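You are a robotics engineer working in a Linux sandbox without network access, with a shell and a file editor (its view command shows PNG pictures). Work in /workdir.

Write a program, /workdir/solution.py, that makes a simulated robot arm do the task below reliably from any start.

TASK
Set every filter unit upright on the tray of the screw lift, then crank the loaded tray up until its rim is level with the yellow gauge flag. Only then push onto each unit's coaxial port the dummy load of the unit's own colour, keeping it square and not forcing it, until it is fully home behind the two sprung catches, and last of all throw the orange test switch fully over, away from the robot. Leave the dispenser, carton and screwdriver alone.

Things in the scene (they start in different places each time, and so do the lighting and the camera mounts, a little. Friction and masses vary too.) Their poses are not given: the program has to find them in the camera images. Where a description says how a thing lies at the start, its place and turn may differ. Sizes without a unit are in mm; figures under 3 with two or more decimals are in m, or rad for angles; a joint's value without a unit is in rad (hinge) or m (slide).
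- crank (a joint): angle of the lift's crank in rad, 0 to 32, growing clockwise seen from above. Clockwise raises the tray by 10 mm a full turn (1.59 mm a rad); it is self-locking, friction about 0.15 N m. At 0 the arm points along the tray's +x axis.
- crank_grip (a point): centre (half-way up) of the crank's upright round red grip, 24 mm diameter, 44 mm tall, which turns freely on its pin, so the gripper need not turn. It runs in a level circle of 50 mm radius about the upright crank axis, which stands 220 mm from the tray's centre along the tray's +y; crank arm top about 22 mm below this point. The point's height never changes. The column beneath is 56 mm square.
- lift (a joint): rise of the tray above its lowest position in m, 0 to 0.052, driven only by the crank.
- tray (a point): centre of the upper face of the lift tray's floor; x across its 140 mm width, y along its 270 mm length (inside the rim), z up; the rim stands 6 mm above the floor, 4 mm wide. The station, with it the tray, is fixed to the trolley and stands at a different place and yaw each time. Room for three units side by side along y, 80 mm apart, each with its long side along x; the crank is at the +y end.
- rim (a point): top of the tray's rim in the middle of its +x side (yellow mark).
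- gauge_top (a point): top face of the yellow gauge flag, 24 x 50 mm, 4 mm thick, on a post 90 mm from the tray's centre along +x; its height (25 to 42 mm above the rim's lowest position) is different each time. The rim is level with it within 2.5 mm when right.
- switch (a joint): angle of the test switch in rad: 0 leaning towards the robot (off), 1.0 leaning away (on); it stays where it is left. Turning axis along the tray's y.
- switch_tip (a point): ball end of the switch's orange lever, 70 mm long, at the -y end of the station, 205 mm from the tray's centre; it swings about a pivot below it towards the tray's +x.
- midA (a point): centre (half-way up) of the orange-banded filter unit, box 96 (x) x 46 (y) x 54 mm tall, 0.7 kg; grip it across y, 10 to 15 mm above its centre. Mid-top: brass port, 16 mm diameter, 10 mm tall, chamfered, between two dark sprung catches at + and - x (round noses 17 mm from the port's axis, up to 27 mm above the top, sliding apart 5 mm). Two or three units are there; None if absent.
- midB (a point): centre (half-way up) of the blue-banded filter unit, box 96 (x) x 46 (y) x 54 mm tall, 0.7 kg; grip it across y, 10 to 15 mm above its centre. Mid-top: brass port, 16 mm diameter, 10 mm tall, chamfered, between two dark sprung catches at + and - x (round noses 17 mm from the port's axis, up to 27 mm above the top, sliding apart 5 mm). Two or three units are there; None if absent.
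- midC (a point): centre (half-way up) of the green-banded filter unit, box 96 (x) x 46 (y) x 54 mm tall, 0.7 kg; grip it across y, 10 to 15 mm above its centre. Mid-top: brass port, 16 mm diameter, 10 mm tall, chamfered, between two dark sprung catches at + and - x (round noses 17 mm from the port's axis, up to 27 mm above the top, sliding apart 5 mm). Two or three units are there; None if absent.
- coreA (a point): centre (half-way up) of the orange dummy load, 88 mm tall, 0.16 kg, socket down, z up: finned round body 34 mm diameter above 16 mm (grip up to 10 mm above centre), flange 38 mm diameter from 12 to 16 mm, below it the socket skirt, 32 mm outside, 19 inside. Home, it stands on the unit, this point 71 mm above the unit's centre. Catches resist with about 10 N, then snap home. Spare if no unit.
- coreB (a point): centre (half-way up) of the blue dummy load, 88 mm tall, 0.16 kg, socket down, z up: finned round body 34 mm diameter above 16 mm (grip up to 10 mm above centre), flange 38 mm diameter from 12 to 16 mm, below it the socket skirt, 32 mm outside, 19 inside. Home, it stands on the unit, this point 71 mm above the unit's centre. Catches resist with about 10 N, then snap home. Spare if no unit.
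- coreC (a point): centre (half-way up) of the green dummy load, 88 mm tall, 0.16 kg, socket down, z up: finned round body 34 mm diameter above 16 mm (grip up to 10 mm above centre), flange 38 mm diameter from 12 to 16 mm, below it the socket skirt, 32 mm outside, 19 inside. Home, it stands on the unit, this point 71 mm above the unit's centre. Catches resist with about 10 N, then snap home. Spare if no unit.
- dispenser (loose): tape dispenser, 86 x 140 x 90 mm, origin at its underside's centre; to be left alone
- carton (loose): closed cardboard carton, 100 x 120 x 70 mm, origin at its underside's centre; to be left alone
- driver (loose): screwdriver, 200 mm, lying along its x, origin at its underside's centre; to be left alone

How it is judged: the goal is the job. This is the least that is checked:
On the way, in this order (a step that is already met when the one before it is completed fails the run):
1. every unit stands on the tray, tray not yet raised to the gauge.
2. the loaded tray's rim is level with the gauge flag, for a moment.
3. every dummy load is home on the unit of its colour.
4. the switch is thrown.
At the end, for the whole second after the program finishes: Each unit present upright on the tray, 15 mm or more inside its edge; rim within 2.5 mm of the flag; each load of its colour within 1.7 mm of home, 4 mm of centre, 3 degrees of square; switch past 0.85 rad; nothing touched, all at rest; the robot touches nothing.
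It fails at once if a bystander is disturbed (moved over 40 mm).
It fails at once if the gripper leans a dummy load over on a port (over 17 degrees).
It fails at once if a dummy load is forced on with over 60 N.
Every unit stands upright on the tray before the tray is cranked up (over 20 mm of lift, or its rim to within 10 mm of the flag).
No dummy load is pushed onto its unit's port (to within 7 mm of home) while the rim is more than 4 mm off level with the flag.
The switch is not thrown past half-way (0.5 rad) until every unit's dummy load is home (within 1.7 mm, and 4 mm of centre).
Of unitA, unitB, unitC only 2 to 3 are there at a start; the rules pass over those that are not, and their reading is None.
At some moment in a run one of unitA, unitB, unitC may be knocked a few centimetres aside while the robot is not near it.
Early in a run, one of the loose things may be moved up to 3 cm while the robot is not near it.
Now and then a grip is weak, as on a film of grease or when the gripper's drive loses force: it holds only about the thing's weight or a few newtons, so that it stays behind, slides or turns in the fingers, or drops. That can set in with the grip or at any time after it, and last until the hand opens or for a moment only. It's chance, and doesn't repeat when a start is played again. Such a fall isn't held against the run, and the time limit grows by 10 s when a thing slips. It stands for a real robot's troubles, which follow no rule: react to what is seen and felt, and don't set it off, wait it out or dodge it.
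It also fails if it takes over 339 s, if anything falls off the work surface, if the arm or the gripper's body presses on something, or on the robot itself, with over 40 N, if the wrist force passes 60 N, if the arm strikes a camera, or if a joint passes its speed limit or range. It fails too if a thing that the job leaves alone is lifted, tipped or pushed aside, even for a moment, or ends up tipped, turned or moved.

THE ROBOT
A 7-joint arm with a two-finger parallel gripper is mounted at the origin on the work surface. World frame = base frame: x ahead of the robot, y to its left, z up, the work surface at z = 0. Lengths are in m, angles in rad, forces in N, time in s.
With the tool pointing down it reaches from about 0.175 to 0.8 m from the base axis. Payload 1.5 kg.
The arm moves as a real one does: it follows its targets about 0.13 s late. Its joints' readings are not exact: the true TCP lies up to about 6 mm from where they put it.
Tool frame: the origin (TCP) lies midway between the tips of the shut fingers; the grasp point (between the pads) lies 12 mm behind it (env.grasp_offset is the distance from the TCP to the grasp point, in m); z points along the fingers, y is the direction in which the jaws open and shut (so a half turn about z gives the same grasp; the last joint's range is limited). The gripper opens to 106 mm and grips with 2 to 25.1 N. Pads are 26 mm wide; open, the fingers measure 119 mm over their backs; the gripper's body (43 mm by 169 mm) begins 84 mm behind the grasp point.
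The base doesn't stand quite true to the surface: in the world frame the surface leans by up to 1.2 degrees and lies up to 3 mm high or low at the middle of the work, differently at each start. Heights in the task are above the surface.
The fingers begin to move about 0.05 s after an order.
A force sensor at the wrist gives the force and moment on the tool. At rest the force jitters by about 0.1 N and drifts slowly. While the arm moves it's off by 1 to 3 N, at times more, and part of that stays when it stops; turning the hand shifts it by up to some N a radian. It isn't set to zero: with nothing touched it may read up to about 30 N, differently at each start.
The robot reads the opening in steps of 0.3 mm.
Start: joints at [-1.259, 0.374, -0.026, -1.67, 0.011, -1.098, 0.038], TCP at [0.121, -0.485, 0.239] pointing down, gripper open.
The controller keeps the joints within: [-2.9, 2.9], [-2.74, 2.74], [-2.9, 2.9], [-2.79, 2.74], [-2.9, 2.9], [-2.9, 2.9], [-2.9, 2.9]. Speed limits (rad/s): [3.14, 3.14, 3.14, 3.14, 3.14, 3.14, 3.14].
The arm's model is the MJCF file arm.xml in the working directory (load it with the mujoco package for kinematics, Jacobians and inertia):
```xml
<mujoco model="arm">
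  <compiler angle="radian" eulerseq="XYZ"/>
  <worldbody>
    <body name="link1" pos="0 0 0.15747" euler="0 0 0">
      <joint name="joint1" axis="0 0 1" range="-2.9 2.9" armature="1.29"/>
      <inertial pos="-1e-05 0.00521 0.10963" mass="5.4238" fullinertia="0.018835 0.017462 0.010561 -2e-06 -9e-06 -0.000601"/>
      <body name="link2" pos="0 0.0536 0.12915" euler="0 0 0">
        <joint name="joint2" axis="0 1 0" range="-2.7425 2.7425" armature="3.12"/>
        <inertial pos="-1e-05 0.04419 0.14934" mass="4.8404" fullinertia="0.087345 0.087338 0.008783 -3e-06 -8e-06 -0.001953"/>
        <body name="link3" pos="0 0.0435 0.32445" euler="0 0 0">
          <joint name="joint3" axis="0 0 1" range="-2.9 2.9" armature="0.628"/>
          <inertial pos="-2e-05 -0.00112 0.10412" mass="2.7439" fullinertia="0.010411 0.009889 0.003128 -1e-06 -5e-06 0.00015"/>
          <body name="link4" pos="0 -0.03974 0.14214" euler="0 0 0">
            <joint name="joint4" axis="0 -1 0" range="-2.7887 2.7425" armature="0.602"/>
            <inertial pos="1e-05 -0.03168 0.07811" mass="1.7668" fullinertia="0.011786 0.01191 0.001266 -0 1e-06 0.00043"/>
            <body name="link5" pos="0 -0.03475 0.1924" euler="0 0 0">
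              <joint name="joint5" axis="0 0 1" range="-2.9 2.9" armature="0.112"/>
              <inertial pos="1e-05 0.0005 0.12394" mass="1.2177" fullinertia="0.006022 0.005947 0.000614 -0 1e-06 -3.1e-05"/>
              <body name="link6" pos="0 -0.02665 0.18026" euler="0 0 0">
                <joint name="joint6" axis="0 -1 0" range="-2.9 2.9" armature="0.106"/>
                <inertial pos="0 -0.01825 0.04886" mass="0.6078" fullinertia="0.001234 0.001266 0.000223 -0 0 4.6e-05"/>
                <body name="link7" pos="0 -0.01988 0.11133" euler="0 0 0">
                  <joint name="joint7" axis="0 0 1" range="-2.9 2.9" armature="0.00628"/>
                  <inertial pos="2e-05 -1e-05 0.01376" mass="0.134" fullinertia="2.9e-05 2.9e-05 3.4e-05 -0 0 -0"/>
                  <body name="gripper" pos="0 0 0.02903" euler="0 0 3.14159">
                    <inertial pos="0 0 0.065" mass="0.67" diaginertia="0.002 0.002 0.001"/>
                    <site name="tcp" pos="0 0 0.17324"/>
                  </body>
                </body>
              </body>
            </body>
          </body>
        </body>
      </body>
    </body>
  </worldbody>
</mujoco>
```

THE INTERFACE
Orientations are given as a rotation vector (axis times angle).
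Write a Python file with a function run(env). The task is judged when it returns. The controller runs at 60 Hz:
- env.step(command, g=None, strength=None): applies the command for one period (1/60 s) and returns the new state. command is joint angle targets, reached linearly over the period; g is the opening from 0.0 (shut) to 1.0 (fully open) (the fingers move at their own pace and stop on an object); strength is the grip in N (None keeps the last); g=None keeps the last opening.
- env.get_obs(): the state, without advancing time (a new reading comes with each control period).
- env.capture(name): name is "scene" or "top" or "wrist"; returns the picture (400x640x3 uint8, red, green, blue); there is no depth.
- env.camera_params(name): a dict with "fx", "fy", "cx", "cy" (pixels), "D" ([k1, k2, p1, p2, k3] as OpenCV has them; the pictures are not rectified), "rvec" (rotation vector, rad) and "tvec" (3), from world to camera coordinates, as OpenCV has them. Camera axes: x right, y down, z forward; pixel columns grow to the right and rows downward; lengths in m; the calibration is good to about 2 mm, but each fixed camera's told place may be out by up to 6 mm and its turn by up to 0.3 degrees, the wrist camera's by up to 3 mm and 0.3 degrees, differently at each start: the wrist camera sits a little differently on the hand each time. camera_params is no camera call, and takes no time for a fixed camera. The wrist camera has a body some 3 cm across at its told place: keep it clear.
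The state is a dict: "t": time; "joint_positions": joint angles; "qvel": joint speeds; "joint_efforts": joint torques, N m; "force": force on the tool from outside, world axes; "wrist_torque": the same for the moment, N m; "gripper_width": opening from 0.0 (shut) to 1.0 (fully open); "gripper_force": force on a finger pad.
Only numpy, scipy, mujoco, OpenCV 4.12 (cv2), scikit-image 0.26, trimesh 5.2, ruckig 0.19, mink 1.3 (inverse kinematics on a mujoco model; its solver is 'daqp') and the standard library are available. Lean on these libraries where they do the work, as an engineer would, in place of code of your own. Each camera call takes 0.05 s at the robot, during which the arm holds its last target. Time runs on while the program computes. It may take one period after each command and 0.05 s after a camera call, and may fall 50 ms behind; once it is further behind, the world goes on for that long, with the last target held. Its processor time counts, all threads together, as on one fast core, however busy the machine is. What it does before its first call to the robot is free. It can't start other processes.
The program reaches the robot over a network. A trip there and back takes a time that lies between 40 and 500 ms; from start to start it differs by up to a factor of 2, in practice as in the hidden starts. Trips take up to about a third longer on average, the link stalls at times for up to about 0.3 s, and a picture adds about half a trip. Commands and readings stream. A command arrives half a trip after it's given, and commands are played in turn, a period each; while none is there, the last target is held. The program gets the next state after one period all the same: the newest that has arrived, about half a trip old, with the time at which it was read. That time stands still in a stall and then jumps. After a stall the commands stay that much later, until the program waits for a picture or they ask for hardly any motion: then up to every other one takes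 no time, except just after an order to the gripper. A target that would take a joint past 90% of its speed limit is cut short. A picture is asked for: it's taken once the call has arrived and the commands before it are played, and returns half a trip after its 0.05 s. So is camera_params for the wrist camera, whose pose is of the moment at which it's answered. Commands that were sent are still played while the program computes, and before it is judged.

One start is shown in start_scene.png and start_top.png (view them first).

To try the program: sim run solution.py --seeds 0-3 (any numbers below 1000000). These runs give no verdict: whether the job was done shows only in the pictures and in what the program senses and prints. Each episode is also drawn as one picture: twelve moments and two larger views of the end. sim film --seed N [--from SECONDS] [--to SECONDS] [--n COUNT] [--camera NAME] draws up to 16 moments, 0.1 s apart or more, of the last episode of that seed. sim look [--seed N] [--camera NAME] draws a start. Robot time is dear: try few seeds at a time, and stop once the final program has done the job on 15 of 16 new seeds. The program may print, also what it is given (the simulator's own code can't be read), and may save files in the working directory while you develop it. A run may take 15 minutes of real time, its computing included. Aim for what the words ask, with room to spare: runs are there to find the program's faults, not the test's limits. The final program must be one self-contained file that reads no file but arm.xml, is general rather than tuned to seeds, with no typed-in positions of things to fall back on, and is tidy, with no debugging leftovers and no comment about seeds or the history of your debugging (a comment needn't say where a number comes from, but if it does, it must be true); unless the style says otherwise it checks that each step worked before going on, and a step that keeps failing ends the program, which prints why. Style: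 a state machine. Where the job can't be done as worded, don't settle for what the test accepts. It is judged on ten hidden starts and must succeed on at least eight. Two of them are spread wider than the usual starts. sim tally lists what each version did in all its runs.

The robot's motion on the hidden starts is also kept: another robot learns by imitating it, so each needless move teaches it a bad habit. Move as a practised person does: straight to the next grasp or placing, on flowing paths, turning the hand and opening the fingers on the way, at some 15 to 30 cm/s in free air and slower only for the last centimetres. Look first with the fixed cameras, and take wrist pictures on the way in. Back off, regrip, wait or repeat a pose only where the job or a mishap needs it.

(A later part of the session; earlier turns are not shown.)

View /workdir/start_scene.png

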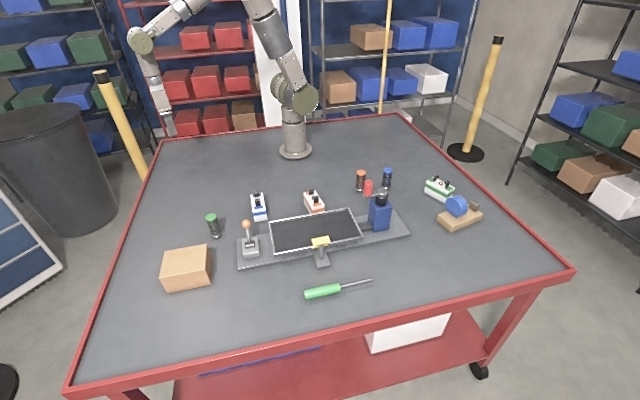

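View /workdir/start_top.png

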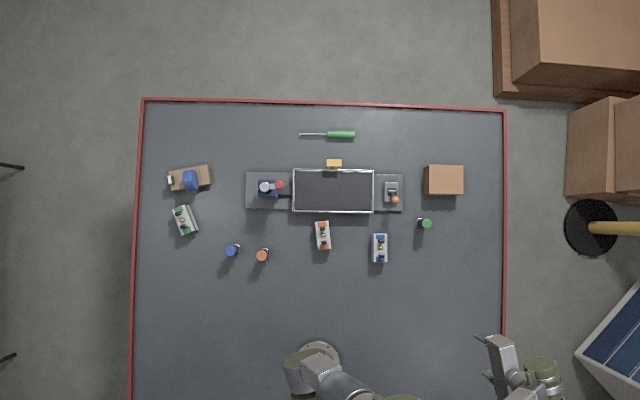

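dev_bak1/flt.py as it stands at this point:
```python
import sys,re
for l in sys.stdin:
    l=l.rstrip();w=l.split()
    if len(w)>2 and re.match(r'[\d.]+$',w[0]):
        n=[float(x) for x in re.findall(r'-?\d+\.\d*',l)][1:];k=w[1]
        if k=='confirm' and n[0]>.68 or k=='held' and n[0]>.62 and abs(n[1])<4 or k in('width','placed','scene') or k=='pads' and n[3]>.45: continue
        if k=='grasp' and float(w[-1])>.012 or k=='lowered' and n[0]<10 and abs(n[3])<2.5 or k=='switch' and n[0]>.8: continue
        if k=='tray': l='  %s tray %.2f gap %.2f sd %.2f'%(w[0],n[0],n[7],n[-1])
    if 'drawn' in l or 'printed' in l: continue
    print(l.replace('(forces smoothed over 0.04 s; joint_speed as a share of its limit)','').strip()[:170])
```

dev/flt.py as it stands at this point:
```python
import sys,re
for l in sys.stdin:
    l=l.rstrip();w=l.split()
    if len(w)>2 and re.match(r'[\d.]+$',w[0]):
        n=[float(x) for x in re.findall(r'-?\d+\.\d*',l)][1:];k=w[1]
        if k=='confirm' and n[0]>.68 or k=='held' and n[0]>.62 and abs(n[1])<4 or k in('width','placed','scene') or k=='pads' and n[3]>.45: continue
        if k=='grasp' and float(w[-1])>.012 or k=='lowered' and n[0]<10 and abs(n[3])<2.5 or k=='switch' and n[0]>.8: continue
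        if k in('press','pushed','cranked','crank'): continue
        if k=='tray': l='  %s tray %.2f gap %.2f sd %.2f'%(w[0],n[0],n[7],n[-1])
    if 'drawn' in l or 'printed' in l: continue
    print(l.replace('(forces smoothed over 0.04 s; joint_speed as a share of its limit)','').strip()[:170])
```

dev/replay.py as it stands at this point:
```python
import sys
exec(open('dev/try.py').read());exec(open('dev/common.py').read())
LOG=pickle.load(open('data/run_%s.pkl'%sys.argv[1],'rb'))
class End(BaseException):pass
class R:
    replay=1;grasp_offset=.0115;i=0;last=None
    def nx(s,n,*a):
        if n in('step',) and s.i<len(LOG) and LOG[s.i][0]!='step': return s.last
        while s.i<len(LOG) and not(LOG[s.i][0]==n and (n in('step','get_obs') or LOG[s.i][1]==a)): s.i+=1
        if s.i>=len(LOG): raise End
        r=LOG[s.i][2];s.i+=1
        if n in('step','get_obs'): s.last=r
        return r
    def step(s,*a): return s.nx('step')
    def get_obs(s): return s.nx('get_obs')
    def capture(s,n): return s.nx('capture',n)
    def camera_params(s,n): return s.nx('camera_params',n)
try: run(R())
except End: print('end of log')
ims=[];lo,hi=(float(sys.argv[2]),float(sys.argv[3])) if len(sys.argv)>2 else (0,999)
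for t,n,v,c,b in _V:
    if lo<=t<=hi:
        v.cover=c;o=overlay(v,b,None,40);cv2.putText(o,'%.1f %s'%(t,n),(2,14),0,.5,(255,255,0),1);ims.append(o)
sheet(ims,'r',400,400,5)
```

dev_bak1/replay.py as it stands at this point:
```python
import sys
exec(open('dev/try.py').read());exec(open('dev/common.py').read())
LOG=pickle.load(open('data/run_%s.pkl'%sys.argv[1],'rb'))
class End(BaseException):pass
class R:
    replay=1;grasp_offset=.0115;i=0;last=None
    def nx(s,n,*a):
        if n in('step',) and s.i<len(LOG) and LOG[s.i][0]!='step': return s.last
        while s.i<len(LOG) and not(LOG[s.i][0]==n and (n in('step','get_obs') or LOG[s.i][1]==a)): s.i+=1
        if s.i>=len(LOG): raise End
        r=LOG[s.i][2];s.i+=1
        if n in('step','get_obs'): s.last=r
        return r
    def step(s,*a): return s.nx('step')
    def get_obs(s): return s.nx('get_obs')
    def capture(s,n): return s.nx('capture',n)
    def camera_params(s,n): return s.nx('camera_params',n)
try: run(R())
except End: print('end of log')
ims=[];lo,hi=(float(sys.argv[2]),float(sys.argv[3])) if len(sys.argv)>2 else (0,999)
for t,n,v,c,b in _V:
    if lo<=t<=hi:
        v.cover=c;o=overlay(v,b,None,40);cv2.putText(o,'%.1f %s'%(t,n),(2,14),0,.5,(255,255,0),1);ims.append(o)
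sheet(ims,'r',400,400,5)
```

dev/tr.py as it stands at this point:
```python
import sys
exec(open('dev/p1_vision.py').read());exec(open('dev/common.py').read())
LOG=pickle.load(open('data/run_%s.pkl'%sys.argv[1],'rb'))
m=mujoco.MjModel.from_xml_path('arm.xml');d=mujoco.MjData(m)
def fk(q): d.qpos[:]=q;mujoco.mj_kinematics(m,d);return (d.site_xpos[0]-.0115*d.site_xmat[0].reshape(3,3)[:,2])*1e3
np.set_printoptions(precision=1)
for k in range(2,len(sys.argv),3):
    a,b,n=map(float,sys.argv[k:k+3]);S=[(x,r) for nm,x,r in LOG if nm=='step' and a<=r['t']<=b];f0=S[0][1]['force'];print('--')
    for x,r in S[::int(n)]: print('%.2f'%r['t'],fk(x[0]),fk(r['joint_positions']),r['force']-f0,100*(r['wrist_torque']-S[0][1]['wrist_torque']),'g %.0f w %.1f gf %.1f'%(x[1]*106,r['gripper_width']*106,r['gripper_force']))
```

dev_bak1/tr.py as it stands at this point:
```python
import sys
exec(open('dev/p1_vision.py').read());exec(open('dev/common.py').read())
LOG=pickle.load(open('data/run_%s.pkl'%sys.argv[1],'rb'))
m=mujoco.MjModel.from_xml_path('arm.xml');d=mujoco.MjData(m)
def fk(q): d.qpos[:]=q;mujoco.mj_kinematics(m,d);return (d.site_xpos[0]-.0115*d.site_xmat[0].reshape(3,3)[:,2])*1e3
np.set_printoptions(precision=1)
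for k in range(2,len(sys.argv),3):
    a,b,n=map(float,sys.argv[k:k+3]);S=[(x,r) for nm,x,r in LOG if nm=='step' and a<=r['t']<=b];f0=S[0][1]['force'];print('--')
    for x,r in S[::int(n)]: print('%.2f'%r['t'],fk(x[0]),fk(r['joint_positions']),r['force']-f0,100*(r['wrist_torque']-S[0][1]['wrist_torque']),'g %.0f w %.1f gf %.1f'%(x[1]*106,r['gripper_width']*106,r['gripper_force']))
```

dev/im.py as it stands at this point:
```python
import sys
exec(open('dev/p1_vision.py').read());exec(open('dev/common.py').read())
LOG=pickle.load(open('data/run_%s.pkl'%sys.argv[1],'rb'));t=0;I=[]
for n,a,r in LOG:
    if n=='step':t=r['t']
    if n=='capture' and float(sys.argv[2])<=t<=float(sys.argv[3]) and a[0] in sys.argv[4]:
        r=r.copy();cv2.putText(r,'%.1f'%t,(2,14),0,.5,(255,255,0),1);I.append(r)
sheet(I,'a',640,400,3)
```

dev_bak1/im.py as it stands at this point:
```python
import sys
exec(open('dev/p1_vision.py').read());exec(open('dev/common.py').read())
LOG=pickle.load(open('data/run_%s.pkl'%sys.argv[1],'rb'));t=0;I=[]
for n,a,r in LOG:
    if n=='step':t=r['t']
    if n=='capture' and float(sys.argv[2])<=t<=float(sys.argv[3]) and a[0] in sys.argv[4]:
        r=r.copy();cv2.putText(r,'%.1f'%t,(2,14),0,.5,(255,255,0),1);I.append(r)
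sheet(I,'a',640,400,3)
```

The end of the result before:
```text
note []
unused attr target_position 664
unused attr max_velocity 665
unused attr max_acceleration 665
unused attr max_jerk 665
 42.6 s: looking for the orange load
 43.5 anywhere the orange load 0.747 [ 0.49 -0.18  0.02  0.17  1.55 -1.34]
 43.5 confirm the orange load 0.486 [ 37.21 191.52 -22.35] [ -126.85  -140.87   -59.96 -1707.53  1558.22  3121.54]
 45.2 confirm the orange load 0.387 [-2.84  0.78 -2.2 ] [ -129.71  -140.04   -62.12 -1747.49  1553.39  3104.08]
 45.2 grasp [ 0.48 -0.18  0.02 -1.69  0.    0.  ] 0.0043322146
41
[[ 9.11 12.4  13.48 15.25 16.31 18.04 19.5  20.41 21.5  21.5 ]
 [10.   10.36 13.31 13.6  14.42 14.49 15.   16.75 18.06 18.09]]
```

```bash
cd /workdir && cat dev/try.py dev/f1.py > dev/fault.py; sim run dev/fault.py --seeds 1,3 | python dev/flt.py | grep -v -E "tray [01]|lever"; python dev/replay.py 01966361 0 0 | grep -E "^ *(49|5[0-9])\.. (held|press|pushed)" | cut -c1-120
```

```text
seed 1: ran (96.32 s, 3.93 s of it while the program computed)
peaks : {'wrist_N': 12.23, 'joint_speed': 0.8}
22.6 FAULT 0.300 25
23.1 s: the crank slipped from the fingers
39.3 s: the flag stands +0.2 mm above the rim
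42.0 s: the orange load stands -2.0 mm above home
45.8 strayed the blue unit 0.483 [-25.08  37.95  -0.  ]
45.8 s: the blue unit seems to have been knocked aside
49.5 FAULT 0 2
51.5 s: the blue load stands +12.6 mm above home
51.5 s: the grip on the blue load slipped
55.1 held 0.141 [   1.45    6.4    -6.22 1455.69   -1.36   34.15]
60.2 s: looking for the blue load
61.7 anywhere the blue load 0.543 [ 0.62 -0.08  0.1  -2.95  1.56 -2.7 ]
61.7 confirm the blue load 0.544 [ 23.19 279.53  61.23] [ -23.14  -69.49   20.04 2577.92 1551.29 3079.36]
65.0 confirm the blue load 0.434 [-4.44  0.45 -1.82] [  -27.48   -68.55    18.16  3129.38  1557.69 -2659.28]
65.0 grasp [ 0.61 -0.07  0.11 -0.38  0.54 -0.  ] 0.00316686
71.8 lowered 0.000 [ 0.03  0.01 -4.69]
81.5 s: the blue load stands -1.4 mm above home
81.8 nudge [ 0.54 -0.02  0.11  0.11 -0.09 -0.  ] [ 0.57 -0.02  0.11  0.11 -0.09 -0.  ] 16.57994
81.8 s: pushing the blue unit back from -1 mm inside the tray's edge
89.2 shed the blue unit 0.308 0.849
94.7 s: done; the switch is over and the units stand 17 mm or more inside the tray's edge
log 01966361
weak [[23.    0.   31.63]
[49.66  1.34 33.8 ]
[55.77 19.75 23.56]]
seed 3: ran (101.01 s, 2.98 s of it while the program computed)
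peaks : {'wrist_N': 14.3, 'joint_speed': 0.79}
5.7 FAULT 0 3
40.4 strayed the blue unit 0.565 [-4.56 26.95 -0.  ]
40.4 s: the blue unit seems to have been knocked aside
40.4 strayed the green unit 0.603 [-15.34  35.71   0.  ]
40.4 s: the green unit seems to have been knocked aside
41.7 FAULT 0.370 25
42.5 s: looking for the orange load
43.4 anywhere the orange load 0.741 [ 0.49 -0.18  0.02  0.18  1.55 -1.33]
43.4 confirm the orange load 0.522 [ 40.22 192.05 -22.32] [ -123.91  -140.33   -60.17 -1542.65  1557.42 -3020.79]
45.1 confirm the orange load 0.419 [-2.31  1.63 -3.52] [ -126.25  -138.66   -63.66 -1791.57  1551.53  3039.19]
45.1 grasp [ 0.49 -0.18  0.02 -1.67  0.    0.  ] 0.0028756112
50.3 lowered 0.000 [ 0.07 -0.1  -4.51]
51.7 confirm the orange load 0.526 [ 1.27  0.31 -1.94] [ -184.58  -137.25   -65.8  -2715.99  1560.22  2740.12]
51.7 grasp [ 0.43 -0.18  0.01 -2.29 -0.53  0.  ] 0.011457467
63.0 s: the flag stands -0.0 mm above the rim
65.7 s: the orange load stands +0.9 mm above home
67.5 nudge [ 0.53 -0.09  0.11  0.02 -0.12  0.  ] [ 0.55 -0.09  0.11  0.02 -0.12  0.  ] 29.077297
67.5 s: pushing the green unit back from 6 mm inside the tray's edge
73.9 confirm the blue unit 0.571 [-1.18  0.24 -1.04] [ -4.04  11.77  24.99 -33.18   0.02   0.07]
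82.9 s: the blue load stands -1.3 mm above home
89.9 confirm the blue unit 0.677 [-0.23 -2.08  1.17] [ -3.24  10.03  27.24 -10.    -0.25  -0.47]
93.6 s: the green load stands -3.3 mm above home
99.3 s: done; the switch is over and the units stand 18 mm or more inside the tray's edge
log 06095766
weak [[42.05  0.   39.07]]
2 run
 51.1 press 4.893 0.670
 51.5 held 0.824 [  -0.73   -0.27   11.98 1461.06    7.18   29.16]
 51.5 pushed [-1.24 -0.17 -4.61] proud 12.646
 55.1 held 0.141 [   1.45    6.4    -6.22 1455.69   -1.36   34.15]
 59.2 press -0.602 0.059
 59.8 press -0.079 0.037
```

```bash
cd /workdir && python dev/tr.py 01966361 50 57 8 | cut -c1-120; python dev/im.py 01966361 47 62 wrist; sim film --seed 1 --from 51.4 --to 55.2 --n 12 --camera wrist | tail -1
```

```text
--
50.01 [612.9 -15.2 197.6] [613.8 -15.3 203.6] [0. 0. 0.] [0. 0. 0.] g 0 w 34.1 gf 2.0
50.14 [612.2 -15.2 194.5] [613.5 -15.4 200.1] [ 0.9 -0.1  0. ] [-0.2 -9.   0.7] g 0 w 34.1 gf 2.0
50.27 [612.1 -15.2 191.5] [613.3 -15.7 197.2] [ 1.3  0.1 -0.2] [ -1.  -21.9  -1.2] g 0 w 34.1 gf 2.0
50.41 [612.1 -15.2 188.5] [613.2 -15.9 194.8] [ 1.5 -0.1  2.7] [  3.6 -17.4  -3.3] g 0 w 33.8 gf 2.0
50.54 [612.  -15.2 185.5] [613.3 -16.4 192.4] [ 1.6 -0.1  2.3] [ -2.6 -16.   -1.4] g 0 w 33.8 gf 2.0
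50.67 [612.  -15.2 182.9] [613.2 -16.4 189.4] [2.4 0.3 2.1] [ -2.7 -16.4  -4. ] g 0 w 33.8 gf 2.0
50.81 [612.  -15.2 182.6] [613.2 -16.4 186.3] [2.5 0.3 2.4] [ -3.9 -19.3  -2.9] g 0 w 33.8 gf 2.0
50.94 [612.  -15.2 182.6] [613.  -15.7 183.8] [3.1 0.6 2.4] [ -2.6 -30.6  -3. ] g 0 w 33.8 gf 2.0
51.08 [612.  -15.2 182.6] [612.9 -15.6 183.3] [3.1 0.6 2.3] [ -2.  -36.2  -4.6] g 0 w 33.8 gf 2.0
51.21 [612.  -15.2 183.3] [612.8 -15.5 183.1] [3.3 0.5 2. ] [ -0.  -42.8  -3.7] g 0 w 33.8 gf 2.0
51.77 [612.  -15.2 183.3] [612.2 -15.3 182.9] [4.6 0.2 0.7] [ -5.9 -65.9  -2.2] g 0 w 33.8 gf 2.0
51.90 [612.  -15.2 183.3] [612.2 -15.3 182.9] [4.7 0.2 0.9] [ -6.8 -68.2  -2.9] g 0 w 33.8 gf 2.0
52.03 [612.  -15.2 183.3] [612.1 -15.1 182.9] [4.6 0.4 1. ] [ -1.4 -67.1  -2.9] g 0 w 33.8 gf 2.0
52.17 [612.  -15.2 183.3] [612.  -14.1 182.8] [4.9 1.1 0.7] [ 16.5 -67.7  -6.3] g 0 w 33.8 gf 2.0
52.30 [612.  -15.2 183.3] [612.  -13.2 182.5] [5.6 2.  0.4] [ 19.6 -72.6  -7.9] g 0 w 33.8 gf 2.0
52.43 [612.  -15.2 183.3] [612.1 -12.8 182.4] [ 6.   3.7 -0.4] [ 23.6 -78.2 -10.1] g 0 w 33.8 gf 2.0
52.57 [612.  -15.2 183.3] [612.2 -12.5 182.2] [ 7.1  3.3 -0.2] [ 22.5 -80.8 -10.4] g 0 w 34.1 gf 2.0
52.70 [612.  -15.2 183.3] [612.2 -11.7 182.1] [ 6.8  5.4 -0.9] [ 32.1 -84.3 -13.7] g 0 w 34.1 gf 2.0
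52.83 [612.  -15.2 183.3] [612.5 -11.4 182.3] [ 8.3  6.5 -0.9] [ 33.8 -86.3 -16.4] g 0 w 35.0 gf 2.0
52.97 [612.  -15.2 183.3] [612.8 -10.5 182.4] [8.7 7.5 0.2] [ 44.4 -88.  -19.3] g 0 w 35.7 gf 2.0
53.10 [612.  -15.2 183.3] [613.2  -9.8 182.7] [ 7.9  8.8 -0. ] [ 57.8 -91.4 -20. ] g 0 w 37.2 gf 2.0
53.23 [612.  -15.2 183.3] [613.6  -9.1 183. ] [8.7 9.9 0.2] [ 68.3 -91.  -20. ] g 0 w 39.1 gf 2.2
53.37 [612.  -15.2 183.3] [613.1  -9.1 182.6] [ 6.9 10.3  0. ] [ 65.5 -82.8 -22.1] g 0 w 42.5 gf 2.4
53.50 [612.  -15.2 183.3] [611.9  -9.3 182.2] [ 5.7 11.  -1.2] [ 53.1 -56.8 -17.2] g 0 w 38.8 gf 2.0
53.63 [612.  -15.2 183.3] [611.   -9.7 181.8] [ 4.9 11.1 -0.7] [ 59.6 -36.2 -16.1] g 41 w 38.1 gf 2.1
53.77 [612.  -15.2 183.3] [610.7 -11.4 182.3] [ 3.4 11.6  0.7] [ 65.4 -19.6 -17.5] g 41 w 36.3 gf 22.3
53.90 [612.  -15.2 183.5] [611.1 -14.2 182.8] [ 3.8 10.9  0.8] [ 61.4 -21.6 -13.2] g 41 w 40.6 gf 1.7
54.03 [612.  -15.2 188.8] [611.1 -14.3 182.8] [ 3.8 11.1  1. ] [ 66. -19. -13.] g 41 w 40.9 gf 1.8
54.17 [612.  -15.2 196.8] [611.2 -15.5 183.9] [ 4.2 10.1 -1.2] [ 44.9 -24.7 -14.7] g 41 w 40.9 gf 1.1
54.30 [612.  -15.2 198.8] [610.3 -16.7 190.2] [ 3.   9.7 -0.8] [ 13.6  -9.5 -14.3] g 41 w 40.9 gf 0.3
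54.43 [612.  -15.2 198.8] [612.4 -19.2 198.7] [ 4.2  7.6 -0. ] [ -5.7 -18.3 -13.9] g 41 w 40.9 gf 0.0
54.57 [612.  -15.2 198.8] [611.7 -18.3 198.9] [ 3.4  7.8 -0.9] [ -4.1 -17.8 -13.6] g 0 w 40.9 gf 0.0
54.70 [612.  -15.2 198.8] [611.7 -17.3 199.2] [ 3.4  7.7 -0.1] [ -7.  -10.9 -17. ] g 0 w 32.6 gf 20.8
54.83 [612.  -15.2 198.8] [611.7 -17.  199.2] [ 3.8  6.9 -0.3] [-22.3 -11.5 -16.8] g 0 w 32.6 gf 20.6
55.39 [611.4 -15.2 199.3] [611.9 -16.1 199.3] [3.1 6.2 0.8] [-50.1  -1.7 -15.3] g 0 w 31.9 gf 20.7
55.52 [612.  -15.2 207.5] [612.  -15.8 199.2] [3.1 6.1 1. ] [-54.7   1.  -15.4] g 0 w 31.6 gf 20.8
55.66 [612.  -15.2 229.2] [611.6 -15.2 199.8] [ 3.9  6.6 -1.6] [-39.3 -16.1 -13.8] g 0 w 31.0 gf 20.8
55.79 [612.  -15.2 255.5] [608.7 -10.9 210. ] [ 0.1  8.2 -2.3] [ 14.9  25.1 -11.4] g 0 w 16.7 gf 0.5
55.92 [611.9 -15.3 281.6] [613.3 -12.4 237.7] [ 4.2  8.3 -1.1] [ -5.  -17.8 -13.8] g 0 w 0.9 gf 0.0
56.06 [611.5 -15.3 301.9] [613.1 -11.8 263.3] [ 3.9  8.9 -0.7] [ -2.4 -17.7 -13.4] g 0 w 0.3 gf 0.0
56.19 [611.  -15.3 308.6] [613.2 -11.8 288.5] [4.3 7.7 0.3] [ -1.1 -18.8 -12.5] g 0 w 0.3 gf 0.0
56.33 [610.5 -15.4 308.8] [613.  -11.8 304.7] [ 4.4  6.3 -0.3] [ -1.4 -19.8 -13. ] g 0 w 0.3 gf 0.0
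56.46 [610.  -15.4 308.8] [612.1 -11.7 308.9] [ 5.2  4.8 -1. ] [ -1.1 -20.4 -13. ] g 0 w 0.3 gf 0.0
56.59 [609.5 -15.5 308.8] [611.4 -11.7 309.2] [ 4.5  4.1 -1.1] [  0.8 -22.  -11.6] g 0 w 0.3 gf 0.0
56.73 [609.  -15.5 308.8] [610.8 -11.7 309.4] [ 5.4  4.  -1.4] [  0.7 -22.   -9.7] g 0 w 0.3 gf 0.0
56.86 [608.4 -15.6 308.8] [610.2 -11.7 310.1] [ 4.2  4.3 -0. ] [  1.8 -24.2  -8.1] g 0 w 0.3 gf 0.0
56.99 [607.9 -15.6 308. ] [609.7 -11.8 310.4] [ 3.5  0.9 -0.4] [  2.6 -24.4  -7. ] g 0 w 0.3 gf 0.0
picture: /workdir/pics/part_4_1.png
```

View /workdir/pics/part_4_1.png

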